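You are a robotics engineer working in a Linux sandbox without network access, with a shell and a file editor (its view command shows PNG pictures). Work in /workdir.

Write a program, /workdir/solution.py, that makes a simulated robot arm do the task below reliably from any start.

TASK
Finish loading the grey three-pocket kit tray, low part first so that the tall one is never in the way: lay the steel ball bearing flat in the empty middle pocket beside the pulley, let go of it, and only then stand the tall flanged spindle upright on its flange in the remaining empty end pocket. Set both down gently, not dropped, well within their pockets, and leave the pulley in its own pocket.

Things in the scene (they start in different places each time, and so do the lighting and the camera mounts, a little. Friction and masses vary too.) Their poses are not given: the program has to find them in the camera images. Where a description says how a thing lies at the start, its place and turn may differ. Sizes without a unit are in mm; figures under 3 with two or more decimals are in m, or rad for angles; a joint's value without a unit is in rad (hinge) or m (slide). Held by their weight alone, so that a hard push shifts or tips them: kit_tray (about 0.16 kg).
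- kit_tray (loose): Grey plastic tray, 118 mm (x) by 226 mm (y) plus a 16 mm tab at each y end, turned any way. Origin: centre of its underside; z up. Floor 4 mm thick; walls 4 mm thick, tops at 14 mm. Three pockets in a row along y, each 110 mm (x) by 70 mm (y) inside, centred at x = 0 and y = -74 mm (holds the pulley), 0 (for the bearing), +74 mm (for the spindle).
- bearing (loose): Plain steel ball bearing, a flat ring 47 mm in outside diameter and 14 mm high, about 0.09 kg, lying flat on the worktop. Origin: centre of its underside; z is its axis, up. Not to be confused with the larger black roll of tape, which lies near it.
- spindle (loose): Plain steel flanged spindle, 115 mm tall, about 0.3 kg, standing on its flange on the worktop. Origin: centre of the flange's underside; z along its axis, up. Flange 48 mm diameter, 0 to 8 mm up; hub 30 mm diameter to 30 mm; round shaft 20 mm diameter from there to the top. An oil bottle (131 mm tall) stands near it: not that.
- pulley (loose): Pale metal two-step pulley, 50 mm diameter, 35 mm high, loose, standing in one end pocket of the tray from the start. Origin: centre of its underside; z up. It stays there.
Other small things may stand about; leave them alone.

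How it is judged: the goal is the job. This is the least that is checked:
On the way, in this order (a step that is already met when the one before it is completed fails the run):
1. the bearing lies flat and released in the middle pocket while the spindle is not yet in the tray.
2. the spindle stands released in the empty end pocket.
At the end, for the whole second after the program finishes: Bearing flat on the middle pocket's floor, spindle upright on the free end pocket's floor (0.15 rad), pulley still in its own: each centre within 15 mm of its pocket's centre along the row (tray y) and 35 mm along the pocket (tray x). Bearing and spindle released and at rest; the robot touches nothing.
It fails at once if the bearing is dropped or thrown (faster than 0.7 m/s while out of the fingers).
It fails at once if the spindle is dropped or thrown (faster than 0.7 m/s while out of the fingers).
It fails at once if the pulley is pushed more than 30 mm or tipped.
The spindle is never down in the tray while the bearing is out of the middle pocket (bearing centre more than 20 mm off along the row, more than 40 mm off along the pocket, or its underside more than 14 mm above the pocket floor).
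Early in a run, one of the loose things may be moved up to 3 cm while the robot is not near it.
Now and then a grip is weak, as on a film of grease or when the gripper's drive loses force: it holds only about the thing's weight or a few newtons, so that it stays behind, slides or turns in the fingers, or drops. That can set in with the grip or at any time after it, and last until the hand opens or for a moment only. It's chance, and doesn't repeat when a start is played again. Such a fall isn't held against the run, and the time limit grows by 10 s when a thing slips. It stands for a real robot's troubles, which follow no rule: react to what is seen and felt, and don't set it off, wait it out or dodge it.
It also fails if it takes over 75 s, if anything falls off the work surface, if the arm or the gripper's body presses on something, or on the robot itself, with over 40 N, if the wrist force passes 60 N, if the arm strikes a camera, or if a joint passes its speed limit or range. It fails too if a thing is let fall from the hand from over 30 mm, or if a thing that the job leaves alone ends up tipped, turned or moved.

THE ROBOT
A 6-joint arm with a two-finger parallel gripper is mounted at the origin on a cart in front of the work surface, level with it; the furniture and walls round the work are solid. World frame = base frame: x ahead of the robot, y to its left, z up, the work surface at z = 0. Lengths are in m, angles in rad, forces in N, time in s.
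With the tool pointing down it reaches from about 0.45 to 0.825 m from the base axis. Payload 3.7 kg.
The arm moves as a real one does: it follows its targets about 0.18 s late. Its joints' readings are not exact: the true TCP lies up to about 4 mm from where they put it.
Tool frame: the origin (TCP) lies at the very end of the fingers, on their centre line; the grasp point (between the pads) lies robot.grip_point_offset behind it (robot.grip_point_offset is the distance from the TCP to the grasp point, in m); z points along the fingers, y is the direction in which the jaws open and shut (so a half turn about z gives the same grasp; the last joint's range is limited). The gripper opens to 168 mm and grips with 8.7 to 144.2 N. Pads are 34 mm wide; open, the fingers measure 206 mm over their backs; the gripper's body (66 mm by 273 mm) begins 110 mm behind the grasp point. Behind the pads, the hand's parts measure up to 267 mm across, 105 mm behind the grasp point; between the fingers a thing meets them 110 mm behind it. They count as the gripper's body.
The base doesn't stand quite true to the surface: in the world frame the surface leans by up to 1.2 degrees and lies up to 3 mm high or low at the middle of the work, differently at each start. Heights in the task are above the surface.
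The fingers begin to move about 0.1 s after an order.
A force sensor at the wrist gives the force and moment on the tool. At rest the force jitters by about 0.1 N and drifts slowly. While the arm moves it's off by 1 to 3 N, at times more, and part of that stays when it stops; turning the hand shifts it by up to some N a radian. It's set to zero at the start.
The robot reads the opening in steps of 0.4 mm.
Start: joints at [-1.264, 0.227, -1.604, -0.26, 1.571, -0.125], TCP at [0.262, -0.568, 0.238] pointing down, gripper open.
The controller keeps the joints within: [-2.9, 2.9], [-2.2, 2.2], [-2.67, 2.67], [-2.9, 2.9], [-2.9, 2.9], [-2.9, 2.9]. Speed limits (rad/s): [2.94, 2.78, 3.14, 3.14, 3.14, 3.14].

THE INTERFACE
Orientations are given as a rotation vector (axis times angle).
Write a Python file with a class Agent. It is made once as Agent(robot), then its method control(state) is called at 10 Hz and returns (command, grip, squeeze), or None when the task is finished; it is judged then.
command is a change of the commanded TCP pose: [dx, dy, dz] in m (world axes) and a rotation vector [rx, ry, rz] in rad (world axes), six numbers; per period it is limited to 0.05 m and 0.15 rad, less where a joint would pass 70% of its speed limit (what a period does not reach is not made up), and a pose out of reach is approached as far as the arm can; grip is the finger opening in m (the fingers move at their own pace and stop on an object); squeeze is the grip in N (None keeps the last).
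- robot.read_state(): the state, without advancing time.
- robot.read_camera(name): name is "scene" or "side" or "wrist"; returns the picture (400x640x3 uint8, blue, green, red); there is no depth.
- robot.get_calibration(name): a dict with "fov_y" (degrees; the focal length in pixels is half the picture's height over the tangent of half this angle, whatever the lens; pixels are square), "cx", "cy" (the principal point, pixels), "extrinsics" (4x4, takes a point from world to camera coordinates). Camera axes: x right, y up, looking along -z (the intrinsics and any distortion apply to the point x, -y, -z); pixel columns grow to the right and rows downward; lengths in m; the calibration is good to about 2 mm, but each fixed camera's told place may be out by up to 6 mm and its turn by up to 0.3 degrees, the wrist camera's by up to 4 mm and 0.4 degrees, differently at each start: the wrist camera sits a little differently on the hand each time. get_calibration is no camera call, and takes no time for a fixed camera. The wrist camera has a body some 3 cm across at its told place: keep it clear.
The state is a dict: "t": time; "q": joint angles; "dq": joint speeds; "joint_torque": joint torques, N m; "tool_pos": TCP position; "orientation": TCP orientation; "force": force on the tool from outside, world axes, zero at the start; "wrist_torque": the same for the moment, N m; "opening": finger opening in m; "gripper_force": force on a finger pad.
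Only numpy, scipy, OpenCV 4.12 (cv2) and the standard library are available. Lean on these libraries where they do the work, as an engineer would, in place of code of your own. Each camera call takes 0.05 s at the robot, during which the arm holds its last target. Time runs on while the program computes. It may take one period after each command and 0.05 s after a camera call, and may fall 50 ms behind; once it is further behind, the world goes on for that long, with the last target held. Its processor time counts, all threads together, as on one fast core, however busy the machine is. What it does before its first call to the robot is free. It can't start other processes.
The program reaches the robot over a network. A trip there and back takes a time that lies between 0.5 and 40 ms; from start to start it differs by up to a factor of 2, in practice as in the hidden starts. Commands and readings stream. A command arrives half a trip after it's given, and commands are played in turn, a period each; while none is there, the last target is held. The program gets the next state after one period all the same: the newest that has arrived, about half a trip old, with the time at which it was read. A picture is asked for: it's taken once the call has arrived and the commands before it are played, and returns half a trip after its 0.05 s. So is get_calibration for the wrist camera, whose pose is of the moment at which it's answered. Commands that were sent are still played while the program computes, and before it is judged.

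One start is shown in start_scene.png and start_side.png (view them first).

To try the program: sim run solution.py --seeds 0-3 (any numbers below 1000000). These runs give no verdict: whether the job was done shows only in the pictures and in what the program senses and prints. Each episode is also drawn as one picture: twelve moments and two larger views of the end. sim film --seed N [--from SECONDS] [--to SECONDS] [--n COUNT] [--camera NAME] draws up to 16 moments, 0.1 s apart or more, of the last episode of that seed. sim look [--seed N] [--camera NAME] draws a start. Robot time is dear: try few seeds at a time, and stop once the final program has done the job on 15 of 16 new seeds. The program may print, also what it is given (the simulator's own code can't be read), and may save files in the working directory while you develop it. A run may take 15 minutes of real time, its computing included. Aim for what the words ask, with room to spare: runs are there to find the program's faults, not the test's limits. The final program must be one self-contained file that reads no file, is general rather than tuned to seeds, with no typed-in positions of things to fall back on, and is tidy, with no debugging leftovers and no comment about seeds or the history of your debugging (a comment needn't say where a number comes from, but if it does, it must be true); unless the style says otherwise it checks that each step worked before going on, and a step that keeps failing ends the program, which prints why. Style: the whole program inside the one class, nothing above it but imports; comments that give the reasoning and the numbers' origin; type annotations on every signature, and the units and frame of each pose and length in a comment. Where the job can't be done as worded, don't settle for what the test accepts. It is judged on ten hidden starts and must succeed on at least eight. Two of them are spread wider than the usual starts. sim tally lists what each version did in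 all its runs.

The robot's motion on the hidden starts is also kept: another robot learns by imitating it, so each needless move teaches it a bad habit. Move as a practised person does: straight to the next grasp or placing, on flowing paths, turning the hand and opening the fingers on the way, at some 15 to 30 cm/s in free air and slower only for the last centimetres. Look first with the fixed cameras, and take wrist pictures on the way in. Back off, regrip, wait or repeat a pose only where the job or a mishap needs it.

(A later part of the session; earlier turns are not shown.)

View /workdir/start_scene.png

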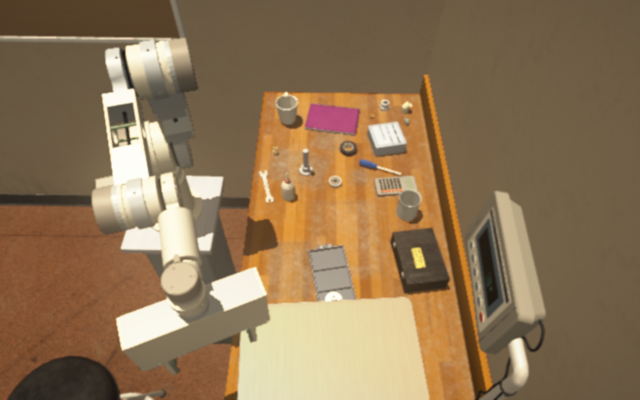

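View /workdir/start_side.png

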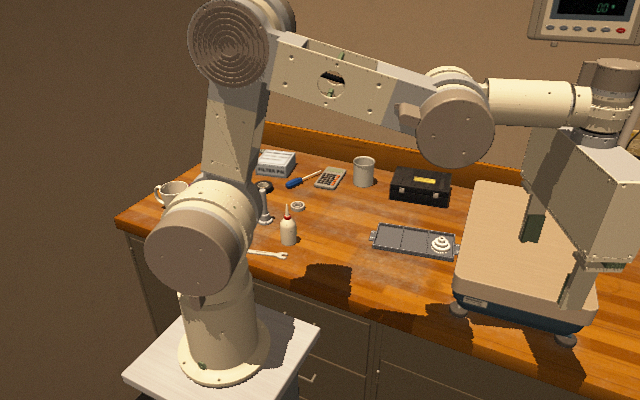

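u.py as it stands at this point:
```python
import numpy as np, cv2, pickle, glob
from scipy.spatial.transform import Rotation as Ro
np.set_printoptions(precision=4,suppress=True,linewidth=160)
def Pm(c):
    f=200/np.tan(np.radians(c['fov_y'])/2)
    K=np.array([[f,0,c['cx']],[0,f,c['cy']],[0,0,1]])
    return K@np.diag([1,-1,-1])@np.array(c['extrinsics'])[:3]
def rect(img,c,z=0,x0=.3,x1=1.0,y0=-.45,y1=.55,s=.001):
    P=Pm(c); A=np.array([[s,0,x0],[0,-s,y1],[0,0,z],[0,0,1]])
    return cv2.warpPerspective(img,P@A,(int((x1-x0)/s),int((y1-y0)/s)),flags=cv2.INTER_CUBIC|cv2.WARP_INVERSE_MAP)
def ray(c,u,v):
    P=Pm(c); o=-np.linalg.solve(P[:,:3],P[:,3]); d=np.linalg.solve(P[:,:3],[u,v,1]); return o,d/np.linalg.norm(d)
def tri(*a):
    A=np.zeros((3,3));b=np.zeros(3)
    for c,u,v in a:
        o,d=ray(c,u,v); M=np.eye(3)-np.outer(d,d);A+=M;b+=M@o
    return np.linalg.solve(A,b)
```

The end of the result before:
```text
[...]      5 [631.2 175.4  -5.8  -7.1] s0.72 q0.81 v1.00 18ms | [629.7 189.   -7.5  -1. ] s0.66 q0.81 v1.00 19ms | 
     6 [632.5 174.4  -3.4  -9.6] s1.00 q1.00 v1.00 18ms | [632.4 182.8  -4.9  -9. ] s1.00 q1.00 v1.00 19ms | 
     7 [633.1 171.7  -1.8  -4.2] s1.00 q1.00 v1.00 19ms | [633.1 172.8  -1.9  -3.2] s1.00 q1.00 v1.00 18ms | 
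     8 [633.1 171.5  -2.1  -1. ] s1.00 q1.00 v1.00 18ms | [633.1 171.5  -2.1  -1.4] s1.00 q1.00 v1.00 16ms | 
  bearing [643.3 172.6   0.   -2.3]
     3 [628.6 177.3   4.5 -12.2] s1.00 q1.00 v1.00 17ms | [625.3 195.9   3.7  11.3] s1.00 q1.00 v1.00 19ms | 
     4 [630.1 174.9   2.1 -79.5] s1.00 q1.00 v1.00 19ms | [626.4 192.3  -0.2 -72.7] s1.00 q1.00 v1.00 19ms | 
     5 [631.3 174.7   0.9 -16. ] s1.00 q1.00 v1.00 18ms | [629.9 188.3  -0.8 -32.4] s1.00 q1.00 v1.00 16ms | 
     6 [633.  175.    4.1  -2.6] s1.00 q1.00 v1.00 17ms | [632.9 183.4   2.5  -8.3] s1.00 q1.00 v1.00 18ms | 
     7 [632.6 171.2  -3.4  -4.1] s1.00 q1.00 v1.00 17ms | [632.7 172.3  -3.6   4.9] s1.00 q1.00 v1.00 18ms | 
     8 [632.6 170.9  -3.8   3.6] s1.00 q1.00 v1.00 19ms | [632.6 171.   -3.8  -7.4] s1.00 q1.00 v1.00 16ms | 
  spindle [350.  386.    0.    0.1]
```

```bash
cd /workdir; cat > solution.py <<'E'
from collections.abc import Generator
from itertools import product
from types import SimpleNamespace
from typing import Any

import cv2
import numpy as np
from scipy.interpolate import BPoly
from scipy.optimize import least_squares
from scipy.spatial.transform import Rotation, Slerp


class Agent:
    Order = tuple[list[float], float, float]
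    Steps = Generator[Order, None, None]

    class Mishap(Exception):
        pass

    FLOOR = 0.004
    PITCH = 0.074
    SEAL_RADIUS = 0.0153
    POCKET = {"bearing": 0.0, "spindle": PITCH}
    GRIP_HEIGHT = {"bearing": 0.004, "spindle": 0.045}
    OPEN = {"bearing": 0.068, "spindle": 0.050}
    RELEASE = {"bearing": 0.056, "spindle": 0.040}
    HELD = {"bearing": (0.036, 0.050), "spindle": (0.006, 0.023)}
    TOP = {"bearing": 0.014, "spindle": 0.115}
    SQUEEZE = 50.0
    SPEED, CREEP, ACCEL, TURN_RATE = 0.30, 0.02, 0.7, 1.2
    MAP_ORIGIN, MAP_CELL, MAP_SHAPE = np.array([0.15, -0.75]), 0.005, (160, 280)
    LAYERS = np.arange(0.0, 0.161, 0.005)

    def __init__(self, robot: Any) -> None:
        cv2.setNumThreads(1)
        self.robot = robot
        self.solids = {
            "tray": [self._box(0.059, -0.113, 0.113, 0, 0.014), self._box(0.022, -0.129, 0.129, 0.010, 0.014)],
            "bearing": [self._drum(0.0235, 0, 0.014)],
            "seal": [self._drum(self.SEAL_RADIUS, 0.014, 0.014)],
            "pulley": [self._drum(0.025, 0, 0.012)],
            "spindle": [self._drum(0.024, 0, 0.008), self._drum(0.015, 0.008, 0.03), self._drum(0.01, 0.03, 0.115)],
            "bottle": [self._drum(0.02, 0, 0.075)],
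        }
        self.state = robot.read_state()
        self.target = self._hand()
        self.velocity = np.zeros(3)
        self.speed = 0.0
        self.grip = self.state["opening"]
        self.lens = self._camera_matrix("wrist") @ self._tool_frame(self.state)
        self.pose = {}
        self.pulley_vote = 0.0
        self.held = None
        self.hang = np.zeros(3)
        self.steps = self._job()

    def control(self, state: dict[str, Any]) -> Order | None:
        self.state = state
        return next(self.steps, None)

    # ------------------------------------------------------------------ the job
    def _job(self) -> Steps:
        try:
            self._survey()
            for part in ("bearing", "spindle"):
                yield from self._pick(part)
                yield from self._place(part)
            yield from self._rise(0.09)
        except self.Mishap as why:
            print("Stopped:", why)

    def _pick(self, part: str) -> Steps:
        opening = self.OPEN[part]
        yaw = self._grasp_yaw(part)
        descent = self.TOP[part] - self.GRIP_HEIGHT[part] + 0.015
        lift = 0.015 if self.target[2] < 0.1 else 0.0
        self._route(self._grasp_pose(part, yaw), lift, descent, opening)
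        tick = 0
        self.seen = None
        while self.left > 0:
            if self.target[2] > self.pose["tray"][2] + 0.03:
                self.grip = opening
            tick += 1
            if tick % 4 == 0 and 0.04 < self.left < 0.65:
                view = self._wrist_view()
                before = {name: pose.copy() for name, pose in self.pose.items()}
                for name in {"tray", part, "spindle"}:
                    if self._track(view, name) and name == part:
                        self.seen = self.left
                if max(np.hypot(*(self.pose[name] - before[name])[:2]) for name in before) > 0.012:
                    yaw = self._grasp_yaw(part)
                    self._route(self._grasp_pose(part, yaw), 0.0, descent, opening)
                else:
                    self._bend(self._grasp_pose(part, yaw))
            yield self._advance()
        if self.seen is None or self.seen > 0.2:
            raise self.Mishap(f"the {part} is not where it was seen")
        yield self._order(self.target)
        self.grip = 0.0
        yield from self._await_fingers()
        if not self._gripped(part):
            raise self.Mishap(f"the fingers missed the {part}")
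        self.held = part
        self.hang = np.array([0.0, 0.0, self.pose[part][2] - self._hand()[2]])

    def _place(self, part: str) -> Steps:
        yaw = self._tray_yaw(self.target[3])
        above = np.array([0, 0, 0.008, 0])
        self._route(self._place_pose(part, yaw) + above, 0.012, 0.010, self.state["opening"])
        tick = 0
        while self.left > 0:
            tick += 1
            if not self._gripped(part):
                raise self.Mishap(f"the {part} slipped out")
            if tick % 4 == 0 and self.left > 0.02:
                view = self._wrist_view()
                self._check_hold(view, part)
                before = self.pose["tray"].copy()
                self._track(view, "tray")
                self._bend(self._place_pose(part, yaw) + above)
            yield self._advance()
        yield from self._touch_down(0.02)
        self.grip = self.RELEASE[part]
        self.held = None
        self.pose[part] = np.append(self._to_world(self._hand(), self.hang), 0.0)
        yield from self._await_fingers()
        self._wrist_view()

    def _check_hold(self, view: SimpleNamespace, part: str) -> None:
        pass

    def _touch_down(self, depth: float) -> Steps:
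        free = self.state["force"][2]
        for _ in range(round(depth / (0.1 * self.CREEP))):
            if self.state["force"][2] - free > 4.0:
                yield self._order(np.r_[self.target[:2], self._hand()[2], self.target[3]])
                return
            yield self._order(self.target - [0, 0, 0.1 * self.CREEP, 0])
        raise self.Mishap("no floor was felt")

    def _await_fingers(self) -> Steps:
        for tick in range(15):
            before = self.state["opening"]
            yield self._order(self.target)
            opening = self.state["opening"]
            if abs(opening - self.grip) < 0.002 or (tick > 1 and abs(opening - before) < 0.001):
                return

    def _gripped(self, part: str) -> bool:
        low, high = self.HELD[part]
        return low < self.state["opening"] < high

    def _rise(self, height: float) -> Steps:
        self._follow(np.linspace(self.target, self.target + [0, 0, height, 0], 30))
        while self.left > 0:
            yield self._advance()

    def _grasp_pose(self, part: str, yaw: float) -> np.ndarray:
        return np.append(self.pose[part][:3] + [0, 0, self.GRIP_HEIGHT[part]], yaw)

    def _pocket(self, along: float) -> np.ndarray:
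        return self._to_world(self.pose["tray"], np.array([0, along, self.FLOOR]))

    def _place_pose(self, part: str, yaw: float) -> np.ndarray:
        return np.append(self._to_world(np.append(self._pocket(self.POCKET[part]), yaw), -self.hang), yaw)

    def _tray_yaw(self, near: float) -> float:
        x, y, _, turn = self.pose["tray"]
        yaws = turn + np.pi / 2 + np.pi * np.arange(-4, 4)
        yaws = yaws[np.abs(yaws - np.arctan2(y, x)) < 2.2]
        return float(yaws[np.abs(yaws - near).argmin()])

    def _grasp_yaw(self, part: str) -> float:
        x, y = self.pose[part][:2]
        yaws = np.arctan2(y, x) + np.arange(-2.2, 2.2, 0.04)
        poses = np.array([self._grasp_pose(part, yaw) for yaw in yaws])
        turning = np.abs(yaws - self.target[3]) + 1.5 * np.abs(yaws - [self._tray_yaw(yaw) for yaw in yaws])
        self._map_obstacles(part)
        return float(yaws[(turning + 8 * self._crowding(poses, self.OPEN[part], 0.035)).argmin()])

    # ------------------------------------------------------------------ motion
    def _order(self, target: np.ndarray) -> Order:
        step = target - self.target
        self.target, self.velocity = target, step[:3] / 0.1
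        if not step.any():
            self.speed = 0.0
        return [*step[:3], 0.0, 0.0, step[3]], self.grip, self.SQUEEZE

    def _pace(self, paths: np.ndarray) -> tuple[np.ndarray, np.ndarray]:
        step = np.diff(paths, axis=-2)
        step[..., 3] *= self.SPEED / self.TURN_RATE
        travel = np.linalg.norm(step[..., :3], axis=-1) + 1e-9
        length = np.maximum(travel, np.abs(step[..., 3]))
        heading = step[..., :3] / travel[..., None]
        bend = np.linalg.norm(np.gradient(heading, axis=-2), axis=-1) / length
        return length, np.minimum(self.SPEED, np.sqrt(self.ACCEL / (bend + 1e-6)))

    def _follow(self, path: np.ndarray) -> None:
        length, limit = self._pace(path)
        self.path, self.arc = path, np.r_[0, np.cumsum(length)]
        self.left = self.arc[-1]
        limit = np.append(limit, self.CREEP)
        braking = 0.6 * self.ACCEL * 2 * self.arc
        self.limit = np.sqrt(np.minimum.accumulate((limit**2 + braking)[::-1])[::-1] - braking)

    def _advance(self) -> Order:
        for _ in range(20):
            self.speed = min(self.speed + 0.005 * self.ACCEL, np.interp(self.arc[-1] - self.left, self.arc, self.limit))
            self.left = max(self.left - 0.005 * self.speed, 0.0)
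        return self._order(np.array([np.interp(self.arc[-1] - self.left, self.arc, axis) for axis in self.path.T]))

    def _bend(self, goal: np.ndarray) -> None:
        share = np.clip((self.arc - self.arc[-1] + self.left) / (0.7 * self.left), 0, 1)
        self.path = self.path + np.outer(share**2 * (3 - 2 * share), goal - self.path[-1])

    def _route(self, goal: np.ndarray, lift: float, descent: float, opening: float) -> None:
        up = np.array([0.0, 0.0, 1.0])
        start, end = self.target[:3] + lift * up, goal[:3] + descent * up
        chord = (end - start) * [1, 1, 0]
        span = np.linalg.norm(chord) + 1e-6
        aside = np.cross(up, chord)
        pace = np.linalg.norm(self.velocity)
        lead = up if lift else self.velocity / pace if pace > 0.05 else chord / span
        shapes = []
        for height, side, inset, early, late in product(
                (0.0, 0.05, 0.07, 0.09, 0.12, 0.16, 0.20, 0.25), (0, -0.15, 0.15, -0.3, 0.3, -0.5, 0.5),
                (0.05, 0.3), (0, 1), (0, 1)):
            first, last = max(height - start[2], 0.0), max(height - end[2], 0.0)
            ease = min(0.2 * span, 0.03)
            shapes.append([start, start + lead * (ease + early * (first if lift else 0.15 * span)),
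                           start + inset * chord + side * aside + (first + ease * lead[2]) * up,
                           end - inset * chord + side * aside + (last + ease) * up,
                           end + (ease + late * last) * up, end])
        t = np.linspace(0, 1, 50)
        curves = BPoly(np.array(shapes).transpose(1, 0, 2)[:, None], [0, 1])(t).transpose(1, 0, 2)
        share = np.minimum(t / 0.85, 1.0)
        yaws = self.target[3] + (goal[3] - self.target[3]) * share**2 * (3 - 2 * share)
        paths = np.dstack([curves, np.broadcast_to(yaws, curves.shape[:2])])
        length, limit = self._pace(paths)
        self._map_obstacles(self.held)
        radius = np.hypot(curves[..., 0], curves[..., 1])
        overreach = np.maximum(min(0.45, *radius[0, [0, -1]]) - radius, radius - max(0.80, *radius[0, [0, -1]]))
        risk = self._crowding(paths, opening, 0.025) + np.maximum(overreach / 0.025, 0) ** 2
        best = paths[(length * (1 / limit + 60 * risk[:, 1:])).sum(1).argmin()]
        head = np.linspace(self.target, best[0], 5)[:-1] if lift else np.empty((0, 4))
        self._follow(np.vstack([head, best, np.linspace(best[-1], goal, 15)[1:]]))

    # ------------------------------------------------------------------ obstacles
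    def _cells(self) -> np.ndarray:
        return np.indices(self.MAP_SHAPE).transpose(1, 2, 0) * self.MAP_CELL + self.MAP_ORIGIN

    def _map_clutter(self, views: list[SimpleNamespace]) -> None:
        cells = self._cells()
        standing = np.ones(self.MAP_SHAPE, bool)
        self.clutter = np.zeros(self.MAP_SHAPE)
        masks = []
        for view in views:
            wood = np.nanpercentile(self._sample(view.grey, self._project(view, np.insert(cells[40:120, 70:220], 2, 0, axis=2))), 30)
            tray = np.nanmedian(self._sample(view.grey, self._project(view, self._to_world(self.pose["tray"], self._drum(0.04, 0.004, 0.014)))))
            masks.append((view.grey > wood + 0.65 * (tray - wood)).astype(np.float32))
        for name, pose in self.pose.items():
            for solid in self.solids[name]:
                hull = cv2.convexHull(self._project(views[0], self._to_world(pose, solid)).round().astype(np.int32))
                cv2.fillConvexPoly(masks[0], hull, 0)
                cv2.polylines(masks[0], [hull], True, 0, 4)
        masks = [cv2.morphologyEx(masks[0], cv2.MORPH_OPEN, np.ones((2, 2))), cv2.dilate(masks[1], np.ones((9, 9)))]
        for z in np.arange(0.005, 0.13, 0.01):
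            for view, mask in zip(views, masks):
                standing &= ~(self._sample(mask, self._project(view, np.insert(cells, 2, z, axis=2))) < 0.5)
            self.clutter[standing] = z + 0.005

    def _map_obstacles(self, without: str | None) -> None:
        def stamp(heights: np.ndarray, points: np.ndarray, top: float) -> None:
            hull = cv2.convexHull(((points[:, 1::-1] - self.MAP_ORIGIN[::-1]) / self.MAP_CELL).round().astype(np.int32))
            np.maximum(heights, cv2.fillConvexPoly(np.zeros(self.MAP_SHAPE), hull, top), out=heights)

        things = np.zeros(self.MAP_SHAPE)
        for name, pose in self.pose.items():
            if name != without:
                for solid in self.solids[name]:
                    stamp(things, self._to_world(pose, solid), solid[:, 2].max() + max(pose[2], 0.0))
        stamp(things, self._to_world(self.pose["bottle"], self._drum(0.014, 0, 0)), 0.131)
        stamp(things, self._pocket(-self.PITCH) + self._drum(0.035, 0, 0), 0.039)
        self.gaps = [np.array([cv2.distanceTransform(((heights == 0) | (heights + 0.018 < z)).astype(np.uint8), cv2.DIST_L2, 5)
                               for z in self.LAYERS]) * self.MAP_CELL
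                     for heights in (np.maximum(things, self.clutter), things)]

    def _crowding(self, poses: np.ndarray, opening: float, margin: float) -> np.ndarray:
        discs = [(x, side * (opening / 2 + 0.01), 0.0, 0.012, 0) for x in (-0.008, 0.008) for side in (-1, 1)]
        discs += [(0.0, y, 0.116, 0.04, 1) for y in np.linspace(-0.105, 0.105, 7)]
        if self.held:
            discs.append((0.0, 0.0, self.hang[2], 0.024, 0))
        cos, sin = np.cos(poses[..., 3]), np.sin(poses[..., 3])
        cost = np.zeros(poses.shape[:-1])
        for x, y, z, radius, field in discs:
            index = [(poses[..., 2] + z) / self.LAYERS[1],
                     (poses[..., 0] + cos * x - sin * y - self.MAP_ORIGIN[0]) / self.MAP_CELL,
                     (poses[..., 1] + sin * x + cos * y - self.MAP_ORIGIN[1]) / self.MAP_CELL]
            gaps = self.gaps[field]
            gap = gaps.take(np.ravel_multi_index(np.rint(index).astype(int), gaps.shape, mode="clip"))
            cost += np.maximum(1 - (gap - radius) / margin, 0) ** 2
        return cost

    # ------------------------------------------------------------------ finding things
    def _survey(self) -> None:
        views = [self._view(self.robot.read_camera(name), self._camera_matrix(name)) for name in ("scene", "side")]
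        self.pose["tray"] = self._search(views, "tray", self._grid(0.012), np.arange(18) * np.pi / 18, 0.012)
        self._vote_pulley(views)
        spots = self._grid(0.005)
        in_tray = np.abs(self._to_local(self.pose["tray"], np.insert(spots, 2, 0, axis=1)))
        spots = spots[(in_tray[:, 0] > 0.07) | (in_tray[:, 1] > 0.125)]
        for name in ("spindle", "bottle", "bearing"):
            self.pose[name] = self._search(views[:1], name, spots, np.zeros(1), 0.005)
            spots = spots[np.hypot(*(spots - self.pose[name][:2]).T) > 0.04]
        self._map_clutter(views)

    @staticmethod
    def _grid(step: float) -> np.ndarray:
        spots = np.mgrid[0.28:0.86:step, -0.55:0.6:step].reshape(2, -1).T
        return spots[np.abs(np.hypot(*spots.T) - 0.605) < 0.255]

    def _search(self, views: list[SimpleNamespace], name: str, spots: np.ndarray, yaws: np.ndarray, blur: float) -> np.ndarray:
        middle = spots.mean(0)
        scores = np.array([self._scores(views, name, np.r_[middle, 0, yaw], spots - middle, blur) for yaw in yaws])
        found = []
        for _ in range(4):
            turn, spot = np.unravel_index(scores.argmax(), scores.shape)
            scores[:, np.hypot(*(spots - spots[spot]).T) < 5 * blur] = -1
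            pose, match = self._fit(views, name, np.r_[spots[spot], 0, yaws[turn]], 0.001, 1.5 * blur)
            sharp = self._scores(views, name, pose, np.zeros((1, 2)), 0.004)[0]
            pale = self._scores(views, name, pose, np.zeros((1, 2)), 0.005, "blue")[0]
            found.append((match + sharp + 0.5 * pale, pose))
        self.found = found
        merit, pose = found[int(np.argmax([merit for merit, _ in found]))]
        if merit < 1.0:
            raise self.Mishap(f"the {name} is not to be seen")
        return pose

    def _vote_pulley(self, views: list[SimpleNamespace]) -> None:
        play = np.mgrid[-0.03:0.031:0.003, -0.012:0.013:0.003, 0:1].reshape(3, -1).T
        play = self._to_world(self.pose["tray"] * [0, 0, 0, 1], play)
        ends = [self._scores(views, "pulley", np.append(self._pocket(end * self.PITCH), 0), play, 0.005, "light").max() for end in (-1, 1)]
        self.ends = ends
        self.pulley_vote += ends[0] - ends[1]
        if self.pulley_vote < 0:
            self.pulley_vote *= -1
            self.pose["tray"][3] = (self.pose["tray"][3] + np.pi) % (2 * np.pi)

    def _track(self, view: SimpleNamespace, name: str) -> bool:
        model = "seal" if name == "bearing" else name
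        pose = self.pose[name].copy()
        if name == "spindle":
            pose[2] = self.surface if hasattr(self, "surface") else 0.0
        step = 0.002 if name == "bearing" else 0.004
        shifts = np.mgrid[-0.044:0.045:step, -0.044:0.045:step].reshape(2, -1).T
        scores = self._scores([view], model, pose, shifts, 0.003 if name == "bearing" else 0.005)
        if scores.max() < 0.5:
            return False
        pose[:2] += shifts[scores.argmax()]
        pose, match = self._fit([view], model, pose, 0.0003 if name == "spindle" else 0.01, 0.006)
        self.last = (name, pose, match)
        if match < (0.5 if name == "tray" else 0.6):
            return False
        self.pose[name] = pose
        if name == "bearing":
            self.surface = pose[2]
        if name == "tray" and match > 0.7 and self.pulley_vote < 1.5 and not self.held:
            self._vote_pulley([view])
        return True

    # ------------------------------------------------------------------ outline matching
    def _marks(self, view: SimpleNamespace, name: str, pose: np.ndarray, count: int) -> tuple[np.ndarray, np.ndarray]:
        hulls = []
        for solid in self.solids[name]:
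            pixels = self._project(view, self._to_world(pose, solid))
            order = cv2.convexHull(pixels.astype(np.float32), returnPoints=False)[:, 0]
            loop = np.append(order, order[0])
            edges = np.diff(pixels[loop], axis=0)
            lengths = np.hypot(*edges.T) + 1e-9
            normals = edges[:, ::-1] * [1, -1] / lengths[:, None]
            hulls.append((solid[loop], normals, (pixels[order] * normals).sum(1), np.r_[0, np.cumsum(lengths)]))
        spacing = sum(hull[3][-1] for hull in hulls) / count
        points, outward = [], []
        for corners, normals, _, arc in hulls:
            at = np.arange(spacing / 2, arc[-1], spacing)
            points.append(np.column_stack([np.interp(at, arc, axis) for axis in corners.T]))
            outward.append(normals[np.searchsorted(arc, at) - 1])
        points, outward = np.vstack(points), np.vstack(outward)
        beside = self._project(view, self._to_world(pose, points)) + outward
        free = np.all([(beside @ normals.T - offsets).max(1) > 0 for _, normals, offsets, _ in hulls], axis=0)
        return points[free], outward[free]

    def _evidence(self, view: SimpleNamespace, name: str, pixels: np.ndarray, across: np.ndarray, channel: str = "grey") -> np.ndarray:
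        picture = view.light if name == "seal" else getattr(view, channel)
        inside, outside = self._sample(picture, pixels - across), self._sample(picture, pixels + across)
        if name == "seal":
            return (np.minimum(inside, outside) - self._sample(picture, pixels)) / 0.15
        return (inside - outside) / 0.15

    def _scores(self, views: list[SimpleNamespace], name: str, pose: np.ndarray, shifts: np.ndarray, blur: float, channel: str = "grey") -> np.ndarray:
        total = np.zeros(len(shifts))
        for view in views:
            points, normals = self._marks(view, name, pose, 44)
            rays = np.float32(self._to_world(pose, points) @ view.matrix[:, :3].T + view.matrix[:, 3])
            rays = rays + np.float32(shifts @ view.matrix[:, :shifts.shape[1]].T)[:, None]
            evidence = self._evidence(view, name, rays[..., :2] / rays[..., 2:], np.float32(normals * blur * self._scale(view, pose)), channel)
            total += np.nan_to_num(np.clip(evidence, -1, 1)).mean(1)
        return total / len(views)

    def _fit(self, views: list[SimpleNamespace], name: str, guess: np.ndarray, z_doubt: float, blur: float, channel: str = "grey") -> tuple[np.ndarray, float]:
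        def misfit(pose: np.ndarray) -> np.ndarray:
            return np.concatenate([((self._project(view, self._to_world(pose, points)) - pixels) * normals).sum(1)
                                   for view, points, normals, pixels in edges] + [(pose - guess) / [0.02, 0.02, z_doubt, 0.2]])

        pose = guess
        for span in (blur, 0.003):
            edges, total = [], 0
            for view in views:
                points, normals = self._marks(view, name, pose, 90)
                pixels = self._project(view, self._to_world(pose, points))
                scale = self._scale(view, pose)
                reach = np.ceil(span * scale) + 1
                offsets = np.arange(-reach, reach + 0.1, 0.5)
                profile = self._evidence(view, name, pixels[:, None] + offsets[:, None] * normals[:, None],
                                         normals[:, None] * (0.003 * scale if name == "seal" else 1.5), channel)
                peak = np.nan_to_num(profile)[:, 1:-1].argmax(1) + 1
                before, at, after = np.take_along_axis(profile, peak[:, None] + [-1, 0, 1], 1).T
                good = (at > 0.5) & (at >= before) & (at >= after)
                offset = offsets[peak] + 0.25 * (after - before) / np.maximum(2 * at - before - after, 1e-6)
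                edges.append((view, points[good], normals[good], (pixels + offset[:, None] * normals)[good]))
                total += len(points)
            result = least_squares(misfit, pose, loss="soft_l1", f_scale=0.5, x_scale=[1, 1, 1, 10], max_nfev=8)
            pose = result.x
        return pose, float((np.abs(result.fun[:-4]) < 1).sum() / total)

    # ------------------------------------------------------------------ pictures
    def _camera_matrix(self, name: str) -> np.ndarray:
        told = self.robot.get_calibration(name)
        focal = 200 / np.tan(np.radians(told["fov_y"]) / 2)
        intrinsics = np.array([[focal, 0, told["cx"]], [0, focal, told["cy"]], [0, 0, 1]])
        return intrinsics @ np.diag([1, -1, -1]) @ np.asarray(told["extrinsics"])[:3]

    @staticmethod
    def _view(picture: np.ndarray, matrix: np.ndarray) -> SimpleNamespace:
        blue, green, red = cv2.split(cv2.GaussianBlur(picture.astype(np.float32) + 4, (0, 0), 0.6))
        return SimpleNamespace(matrix=matrix, grey=np.minimum(blue / red, 1), light=np.log(green), blue=np.log(blue))

    def _wrist_view(self) -> SimpleNamespace:
        before = self.robot.read_state()
        picture = self.robot.read_camera("wrist")
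        after = self.robot.read_state()
        share = np.clip(1 - 0.055 / max(after["t"] - before["t"], 0.05), 0, 1)
        turn = Slerp([0, 1], Rotation.from_rotvec([before["orientation"], after["orientation"]]))(share)
        tool = self._tool_frame({"orientation": turn.as_rotvec(), "tool_pos": (1 - share) * np.asarray(before["tool_pos"]) + share * np.asarray(after["tool_pos"])})
        view = self._view(picture, self.lens @ np.linalg.inv(tool))
        view.hand = np.append(tool[:3, 3], np.arctan2(tool[1, 0], tool[0, 0]))
        hidden = np.zeros(picture.shape[:2], np.uint8)
        hidden[300:] = 1
        half = before["opening"] / 2
        for side in (-1, 1):
            for block in (self._box(0.02, side * (half - 0.002), side * (half + 0.023), -0.125, 0.002),
                          self._box(0.022, side * half, side * (half + 0.06), -0.125, -0.1)):
                pixels = self._project(view, block @ tool[:3, :3].T + tool[:3, 3])
                cv2.fillConvexPoly(hidden, cv2.convexHull(pixels.round().astype(np.int32)), 1)
        view.grey[hidden > 0] = np.nan
        return view

    @staticmethod
    def _sample(picture: np.ndarray, pixels: np.ndarray) -> np.ndarray:
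        table = pixels.reshape(-1, pixels.shape[-2], 2).astype(np.float32)
        return cv2.remap(picture, table, None, cv2.INTER_LINEAR, borderValue=np.nan).reshape(pixels.shape[:-1])

    @staticmethod
    def _project(view: SimpleNamespace, points: np.ndarray) -> np.ndarray:
        rays = points @ view.matrix[:, :3].T + view.matrix[:, 3]
        return rays[..., :2] / np.maximum(rays[..., 2:], 0.01)

    @staticmethod
    def _scale(view: SimpleNamespace, pose: np.ndarray) -> float:
        focal = np.linalg.norm(np.cross(view.matrix[1, :3], view.matrix[2, :3]))
        return float(focal / max(view.matrix[2] @ np.append(pose[:3], 1), 0.1))

    # ------------------------------------------------------------------ geometry
    def _hand(self) -> np.ndarray:
        tool = self._tool_frame(self.state)
        return np.append(tool[:3, 3], np.arctan2(tool[1, 0], tool[0, 0]))

    @staticmethod
    def _tool_frame(state: dict[str, Any]) -> np.ndarray:
        frame = np.eye(4)
        frame[:3, :3], frame[:3, 3] = Rotation.from_rotvec(state["orientation"]).as_matrix(), state["tool_pos"]
        return frame

    @staticmethod
    def _to_world(pose: np.ndarray, points: np.ndarray) -> np.ndarray:
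        cos, sin = np.cos(pose[3]), np.sin(pose[3])
        return points @ np.array([[cos, sin, 0], [-sin, cos, 0], [0, 0, 1]]) + pose[:3]

    def _to_local(self, pose: np.ndarray, points: np.ndarray) -> np.ndarray:
        return self._to_world(np.array([0, 0, 0, -pose[3]]), points - pose[:3])

    @staticmethod
    def _drum(radius: float, bottom: float, top: float) -> np.ndarray:
        angles = np.linspace(0, 2 * np.pi, 48, endpoint=False)
        return np.array([[radius * np.cos(a), radius * np.sin(a), z] for z in (bottom, top) for a in angles])

    @staticmethod
    def _box(half_x: float, y0: float, y1: float, bottom: float, top: float) -> np.ndarray:
        return np.array(list(product((-half_x, half_x), (y0, y1), (bottom, top))))
E
cat > t3.py <<'E'
from u import *
from solution import Agent
import time
class R:
    def __init__(s,D): s.D=D
    def read_state(s): return s.D['st']
    def read_camera(s,n): return s.D[n][0]
    def get_calibration(s,n): return s.D[n][1]
class B(Agent):
    def _search(s,v,n,*a):
        p=super()._search(v,n,*a); m=sorted([f[0] for f in s.found if np.hypot(*(f[1]-p)[:2])>.02]+[0]); print('%s %.2f/%.2f'%(n,max(f[0] for f in s.found),m[-1]),end=' '); return p
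tiles=[]
for f in sorted(glob.glob('d/s*')):
    A=B(R(pickle.load(open(f,'rb')))); t=time.time(); A._survey(); t1=time.time()
    im=cv2.cvtColor(np.uint8(np.where(A.clutter>0,60+A.clutter*1400,0)),cv2.COLOR_GRAY2BGR); im=cv2.resize(im,None,fx=2,fy=2,interpolation=0)
    def px(p): return tuple(((p[1::-1]-A.MAP_ORIGIN[::-1])/A.MAP_CELL*2).astype(int))
    for n,c in (('bearing',(255,255,0)),('spindle',(255,0,0)),('bottle',(0,0,255))): cv2.circle(im,px(A.pose[n]),9,c,-1)
    for e in(-1,0,1): cv2.circle(im,px(A._pocket(e*.074)),12,(0,255,0),-1 if e<0 else 1)
    H=[]
    for part in('bearing','spindle'):
        y=A._grasp_yaw(part); g=A._grasp_pose(part,y)
        cv2.line(im,px(A._to_world(g,np.array([0,.136,0]))),px(A._to_world(g,np.array([0,-.136,0]))),(0,255,255),1)
        for k in(0,1):
            if k==0: A._route(g,.015 if part=='spindle' else 0,A.TOP[part]-A.GRIP_HEIGHT[part]+.015,A.OPEN[part])
            else:
                A.held=part;A.hang=np.array([0,0,-A.GRIP_HEIGHT[part]]);A._route(A._place_pose(part,A._tray_yaw(y))+[0,0,.008,0],.012,.01,.04 if part=='bearing' else .013)
            cv2.polylines(im,[np.array([px(p) for p in A.path])],False,(255,0,255) if k else (0,140,255))
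            n=0
            while A.left>0: A._advance();n+=1
            A._order(A.target); H.append('%d@%d'%(n,A.path[:,2].max()*1000))
        A.held=None;A.pose[part]=np.append(A._pocket(A.POCKET[part]),0)
    print(np.round(A.ends,2),H,'%.2f %.2f'%(t1-t,time.time()-t1)); tiles.append(im[20:300,60:540])
cv2.imwrite('a.png',np.vstack([np.hstack(tiles[4*i:4*i+4]) for i in range(7)]))
E
python3 t3.py
```

View /workdir/a.png

```text
tray 1.94/1.14 spindle 2.35/1.62 bottle 1.74/1.27 bearing 2.50/1.81 [0.53 0.77] ['35@238', '19@134', '24@148', '21@137'] 0.76 0.38
tray 1.53/1.49 spindle 2.20/1.53 bottle 1.87/1.40 bearing 2.50/1.86 [0.52 0.92] ['36@237', '18@110', '21@148', '17@151'] 0.76 0.39
tray 2.17/1.22 spindle 2.48/1.56 bottle 2.14/1.30 bearing 2.50/1.60 [0.59 0.99] ['42@242', '25@91', '23@145', '18@125'] 0.69 0.36
tray 1.83/1.30 spindle 2.37/1.44 bottle 1.68/1.30 bearing 2.50/1.51 [0.32 0.97] ['41@241', '32@191', '29@146', '26@125'] 0.71 0.38
tray 2.11/1.40 spindle 2.29/1.56 bottle 2.14/1.23 bearing 2.50/1.81 [0.48 0.88] ['37@237', '24@158', '31@178', '28@170'] 0.68 0.37
tray 1.88/1.27 spindle 2.40/1.31 bottle 1.66/1.31 bearing 2.46/1.43 [0.62 1.  ] ['40@237', '21@111', '22@146', '17@151'] 0.67 0.38
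tray 1.42/1.05 spindle 2.30/1.55 bottle 2.25/1.27 bearing 2.50/1.75 [0.59 0.59] ['42@242', '33@165', '29@148', '25@113'] 0.67 0.39
tray 1.81/1.36 spindle 2.42/1.48 bottle 2.23/1.37 bearing 2.50/1.67 [0.31 0.97] ['38@237', '27@73', '27@146', '24@113'] 0.74 0.37
tray 1.37/0.84 spindle 2.48/1.37 bottle 2.23/1.21 bearing 2.50/1.60 [0.39 0.59] ['44@241', '31@188', '28@209', '23@111'] 0.65 0.39
tray 1.89/1.43 spindle 2.48/1.57 bottle 1.94/1.35 bearing 2.41/1.80 [0.43 0.92] ['38@237', '27@89', '26@148', '23@151'] 0.69 0.39
tray 2.18/1.45 spindle 2.33/1.30 bottle 1.96/1.23 bearing 2.50/1.80 [0.88 0.53] ['36@237', '22@110', '31@148', '25@151'] 0.69 0.38
tray 2.10/1.01 spindle 2.21/1.29 bottle 2.13/1.44 bearing 2.50/1.79 [0.94 0.58] ['41@242', '25@110', '23@148', '15@96'] 0.70 0.38
tray 2.07/1.39 spindle 2.44/1.35 bottle 2.18/1.42 bearing 2.50/1.59 [0.86 0.6 ] ['38@241', '23@111', '24@146', '19@151'] 0.69 0.38
tray 2.18/1.34 spindle 2.50/1.53 bottle 2.10/1.27 bearing 2.49/1.62 [0.54 0.91] ['40@237', '25@105', '30@153', '25@112'] 0.70 0.40
tray 1.56/1.44 spindle 2.47/1.42 bottle 1.94/1.37 bearing 2.50/1.78 [0.6  0.99] ['43@237', '31@135', '25@148', '20@151'] 0.71 0.39
tray 2.04/1.20 spindle 2.47/1.41 bottle 1.92/1.27 bearing 2.50/1.73 [0.52 0.88] ['44@241', '29@164', '22@146', '20@151'] 0.72 0.38
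tray 2.11/1.19 spindle 2.50/1.72 bottle 2.24/1.54 bearing 2.50/1.61 [0.56 0.99] ['40@241', '28@110', '30@146', '25@112'] 0.71 0.38
tray 1.89/1.25 spindle 2.31/1.36 bottle 2.02/1.38 bearing 2.50/1.90 [0.58 0.94] ['33@237', '18@72', '23@146', '16@106'] 0.69 0.38
tray 2.12/1.34 spindle 2.19/1.15 bottle 1.96/1.23 bearing 2.50/1.84 [0.6  0.81] ['33@237', '22@160', '30@150', '26@170'] 0.70 0.38
tray 2.15/1.42 spindle 2.32/1.35 bottle 2.13/1.61 bearing 2.50/1.80 [0.96 0.54] ['34@237', '18@72', '25@146', '19@106'] 0.72 0.37
tray 2.00/1.16 spindle 2.50/1.43 bottle 1.91/1.32 bearing 2.50/1.55 [0.99 0.55] ['39@237', '21@76', '24@146', '23@206'] 0.74 0.38
tray 1.67/1.22 spindle 2.41/1.71 bottle 1.96/1.21 bearing 2.50/1.76 [0.47 0.83] ['37@241', '29@92', '25@146', '22@151'] 0.67 0.41
tray 1.74/1.16 spindle 2.48/1.28 bottle 1.97/1.32 bearing 2.44/1.66 [0.48 0.9 ] ['38@237', '29@94', '29@153', '26@112'] 0.73 0.40
tray 1.92/1.02 spindle 2.50/1.58 bottle 2.21/1.43 bearing 2.50/1.61 [0.57 0.96] ['36@237', '18@82', '21@146', '18@110'] 0.70 0.38
tray 1.77/1.13 spindle 2.12/1.48 bottle 2.07/1.39 bearing 2.50/1.55 [0.97 0.49] ['36@237', '24@106', '34@148', '31@177'] 0.72 0.40
tray 2.27/1.21 spindle 2.38/1.56 bottle 1.90/1.45 bearing 2.50/1.66 [1.   0.65] ['41@238', '23@111', '21@146', '14@94'] 0.70 0.41
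tray 1.82/1.20 spindle 2.35/1.37 bottle 1.96/1.36 bearing 2.19/1.58 [0.63 0.86] ['40@242', '31@76', '28@148', '20@112'] 0.69 0.39
tray 2.25/1.57 spindle 2.47/1.63 bottle 2.16/1.45 bearing 2.50/1.55 [0.89 0.47] ['37@237', '23@135', '34@166', '30@171'] 0.77 0.42
```

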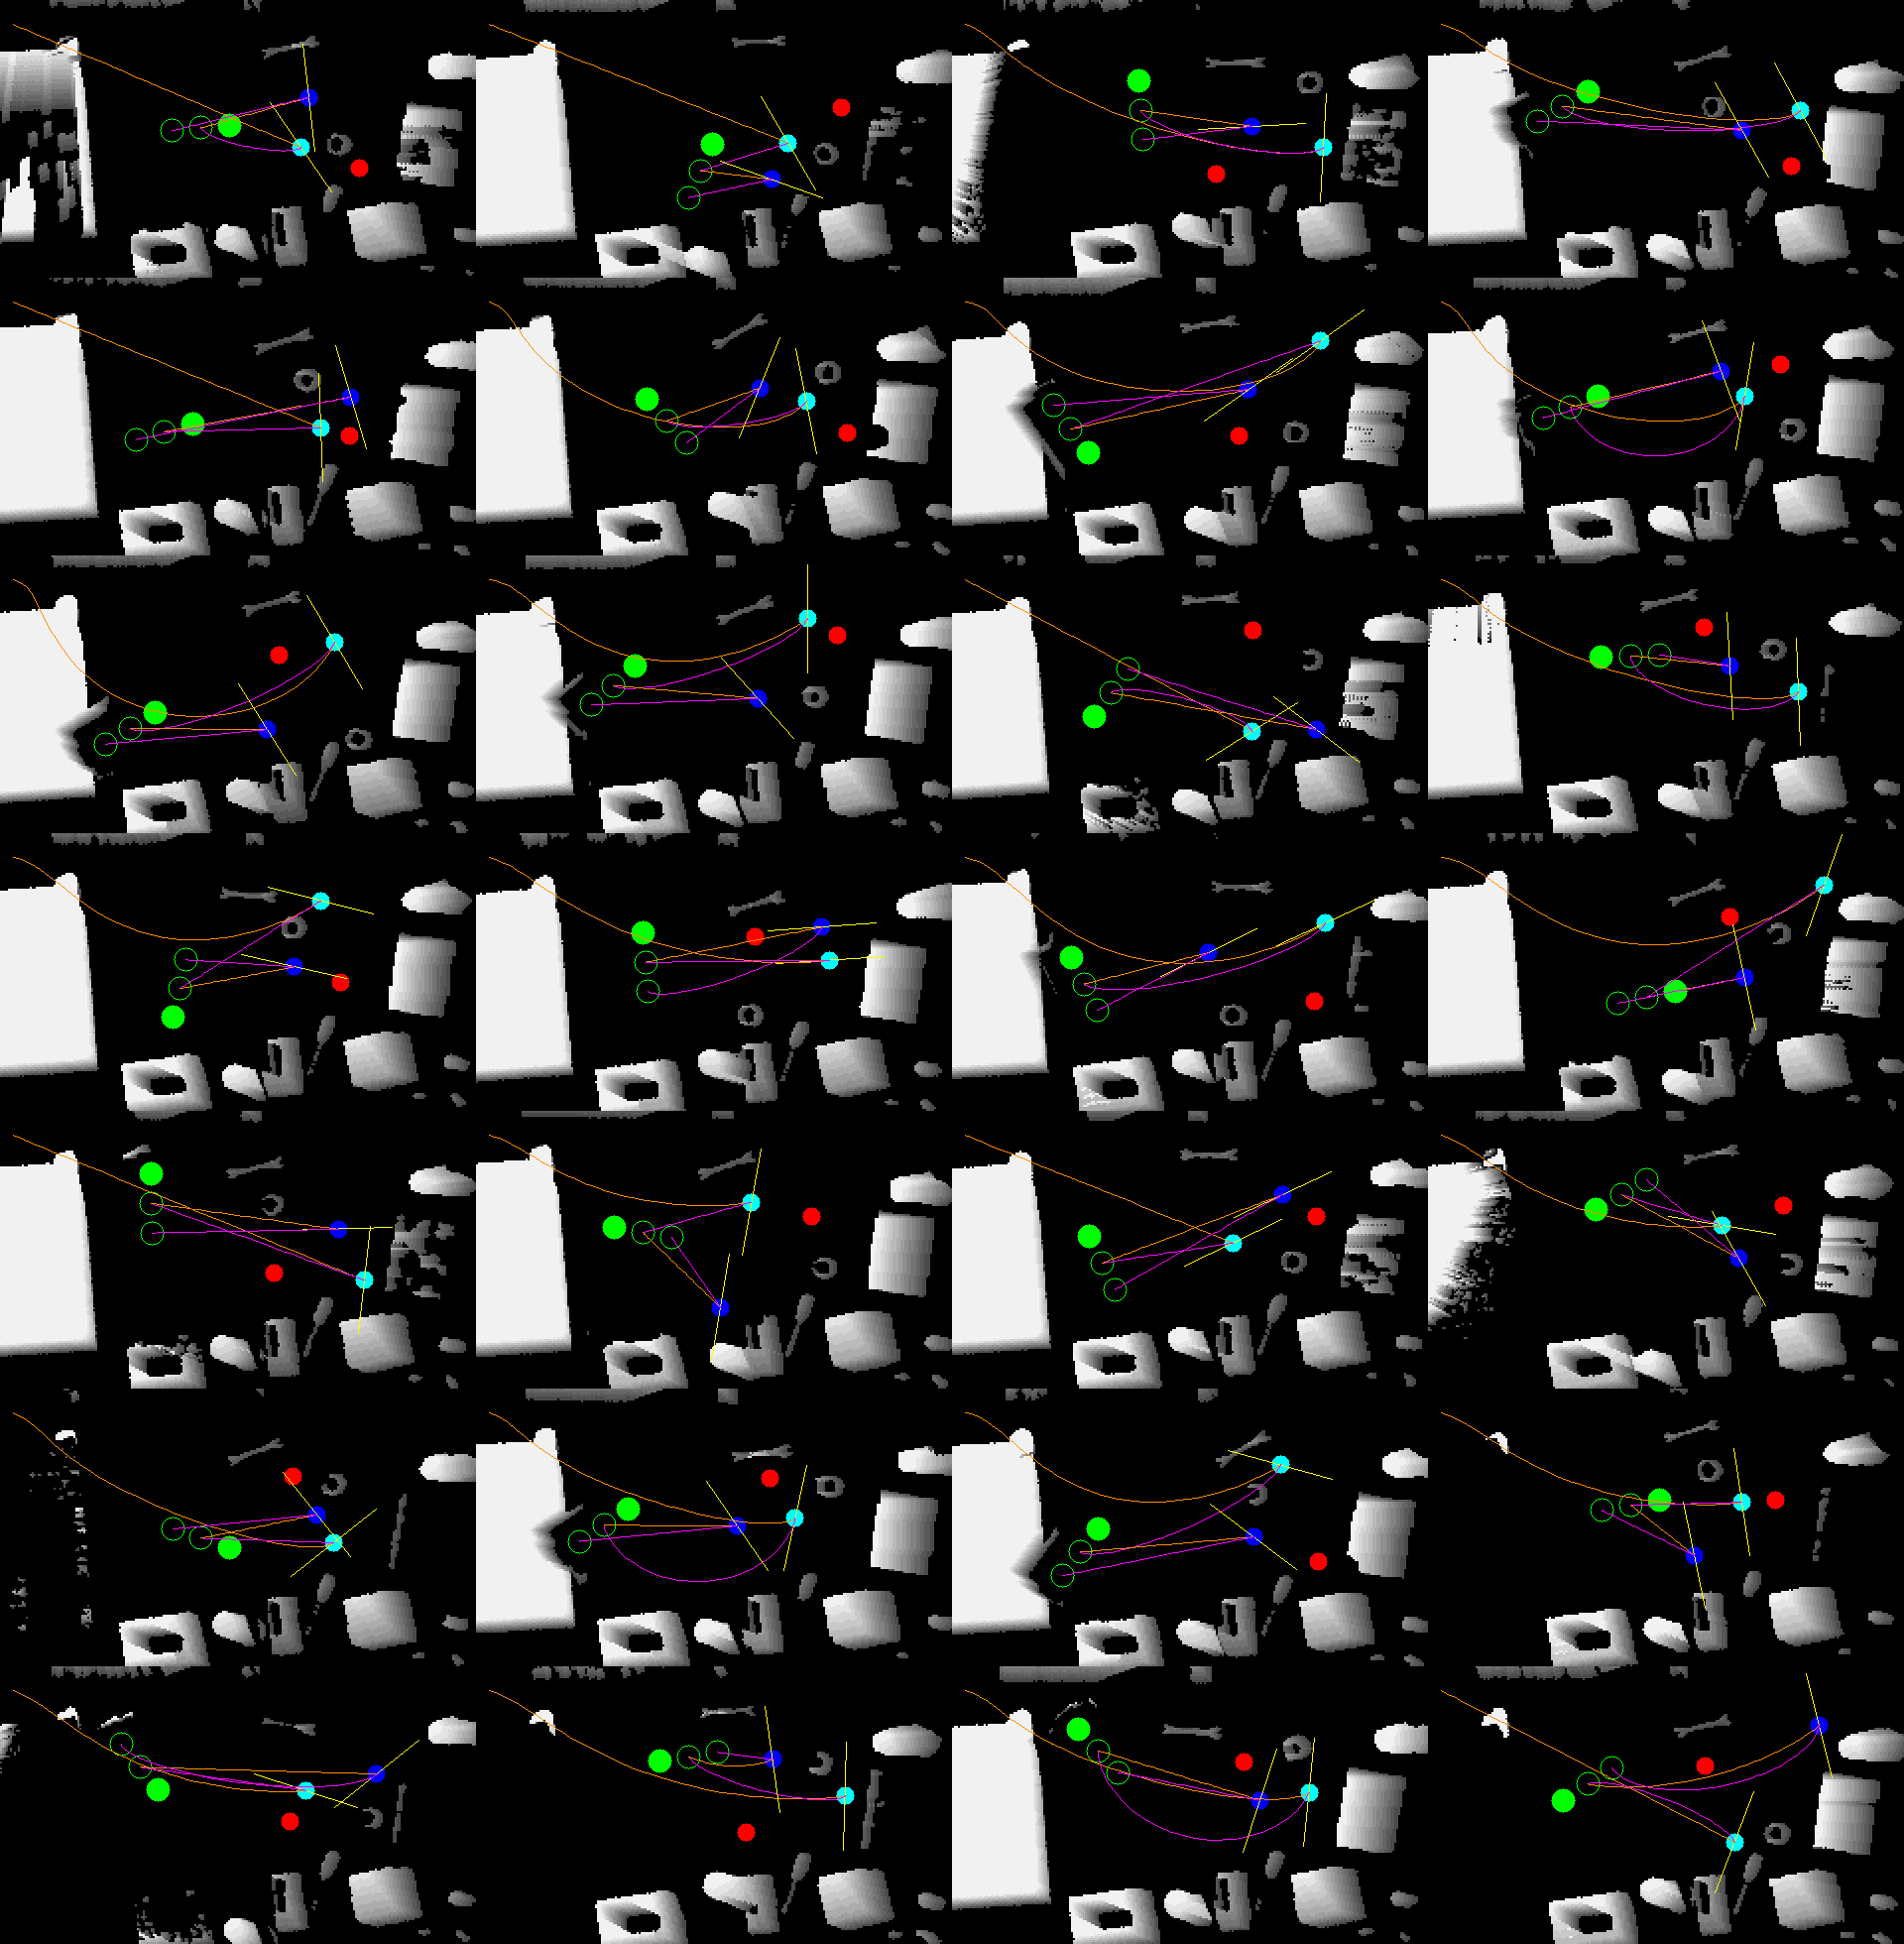

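```bash
cd /workdir; mkdir -p L; cat > logtail.py <<'E'


import pickle, time
Base = Agent
class Tap:
    def __init__(s, r, log): s.r=r; s.log=log; s.grip_point_offset=r.grip_point_offset
    def read_state(s): return s.r.read_state()
    def get_calibration(s,n):
        c=s.r.get_calibration(n); s.log['cal'].setdefault(n,c); return c
    def read_camera(s,n):
        a=s.r.read_state(); im=s.r.read_camera(n); s.log['pics'].append((n,im,a,s.r.read_state())); return im
class Agent(Base):
    def __init__(s, robot):
        s.log={'cal':{},'pics':[],'st':[],'st0':robot.read_state()}
        np.set_printoptions(precision=1,suppress=True,linewidth=200)
        super().__init__(Tap(robot,s.log))
    def _track(s,view,name,*a,**k):
        ok=super()._track(view,name,*a,**k)
        if ok and VERBOSE: print('%.1f'%s.state['t'],name,s.pose[name]*1000,'left %.0f'%(s.left*1000))
        return ok
    def control(s,st):
        try: o=super().control(st)
        except Exception:
            import traceback; traceback.print_exc(file=__import__('sys').stdout); o=None
        s.log['st'].append((st,s.target.copy(),s.grip,s.held,s.hang.copy(),{k:v.copy() for k,v in s.pose.items()}))
        if o is None:
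            for n in('wrist','scene','side'): s.robot.read_camera(n)
            f='/workdir/L/%d.pkl'%(time.time()*1000); pickle.dump(s.log,open(f,'wb')); print('LOG',f,'t=%.1f'%st['t'])
        return o
E
cat > mk.sh <<'E'
#!/bin/bash
(cat solution.py; echo "VERBOSE=${V:-0}"; cat logtail.py $X) > dev.py
E
chmod +x mk.sh; V=1 ./mk.sh; sim run dev.py --seeds 0-1
```

```text
seed 0: ran (5.83 s, 0.55 s of it while the program computed)
  peaks (forces smoothed over 0.04 s; joint_speed as a share of its limit): {'wrist_N': 3.8, 'joint_speed': 0.24}
  printed:
    2.6 tray [ 518.   -95.2    0.6 3250.4] left 349
    3.1 tray [ 518.3  -95.8   -0.4 3253.5] left 229
    3.1 bearing [564.9 140.   12.   -5.6] left 229
    3.6 tray [ 519.4  -98.1   -1.  3258.4] left 91
    Stopped: the bearing is not where it was seen
    LOG /workdir/L/1799223594076.pkl t=4.4
seed 1: ran (6.89 s, 0.45 s of it while the program computed)
  peaks (forces smoothed over 0.04 s; joint_speed as a share of its limit): {'wrist_N': 40.25, 'joint_speed': 0.19}
  printed:
    2.1 tray [ 569.8  -87.7   -1.3 2819.7] left 585
    2.5 tray [ 569.7  -87.6   -2.5 2822.9] left 465
    2.5 bearing [577.6 237.7   2.9 -29.9] left 465
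    2.5 spindle [507.5 196.9   2.9 -27.3] left 465
    3.0 tray [ 569.6  -90.9   -3.8 2821.5] left 345
    3.0 bearing [579.1 234.9   3.  -21.8] left 345
    3.0 spindle [ 509.3  193.2    2.9 -645.1] left 345
    3.4 tray [ 571.   -91.    -3.2 2824.5] left 225
    3.4 bearing [579.7 236.    2.5 -28.9] left 225
    3.4 spindle [ 508.6  194.3    2.5 -663. ] left 225
    3.9 bearing [581.1 235.1   2.2 -24.1] left 105
    Stopped: the fingers missed the bearing
    LOG /workdir/L/1799223599403.pkl t=5.4
seed 0 drawn, picture: /workdir/pics/film_30_0.png
seed 1 drawn, picture: /workdir/pics/film_30_1.png
2 run
```

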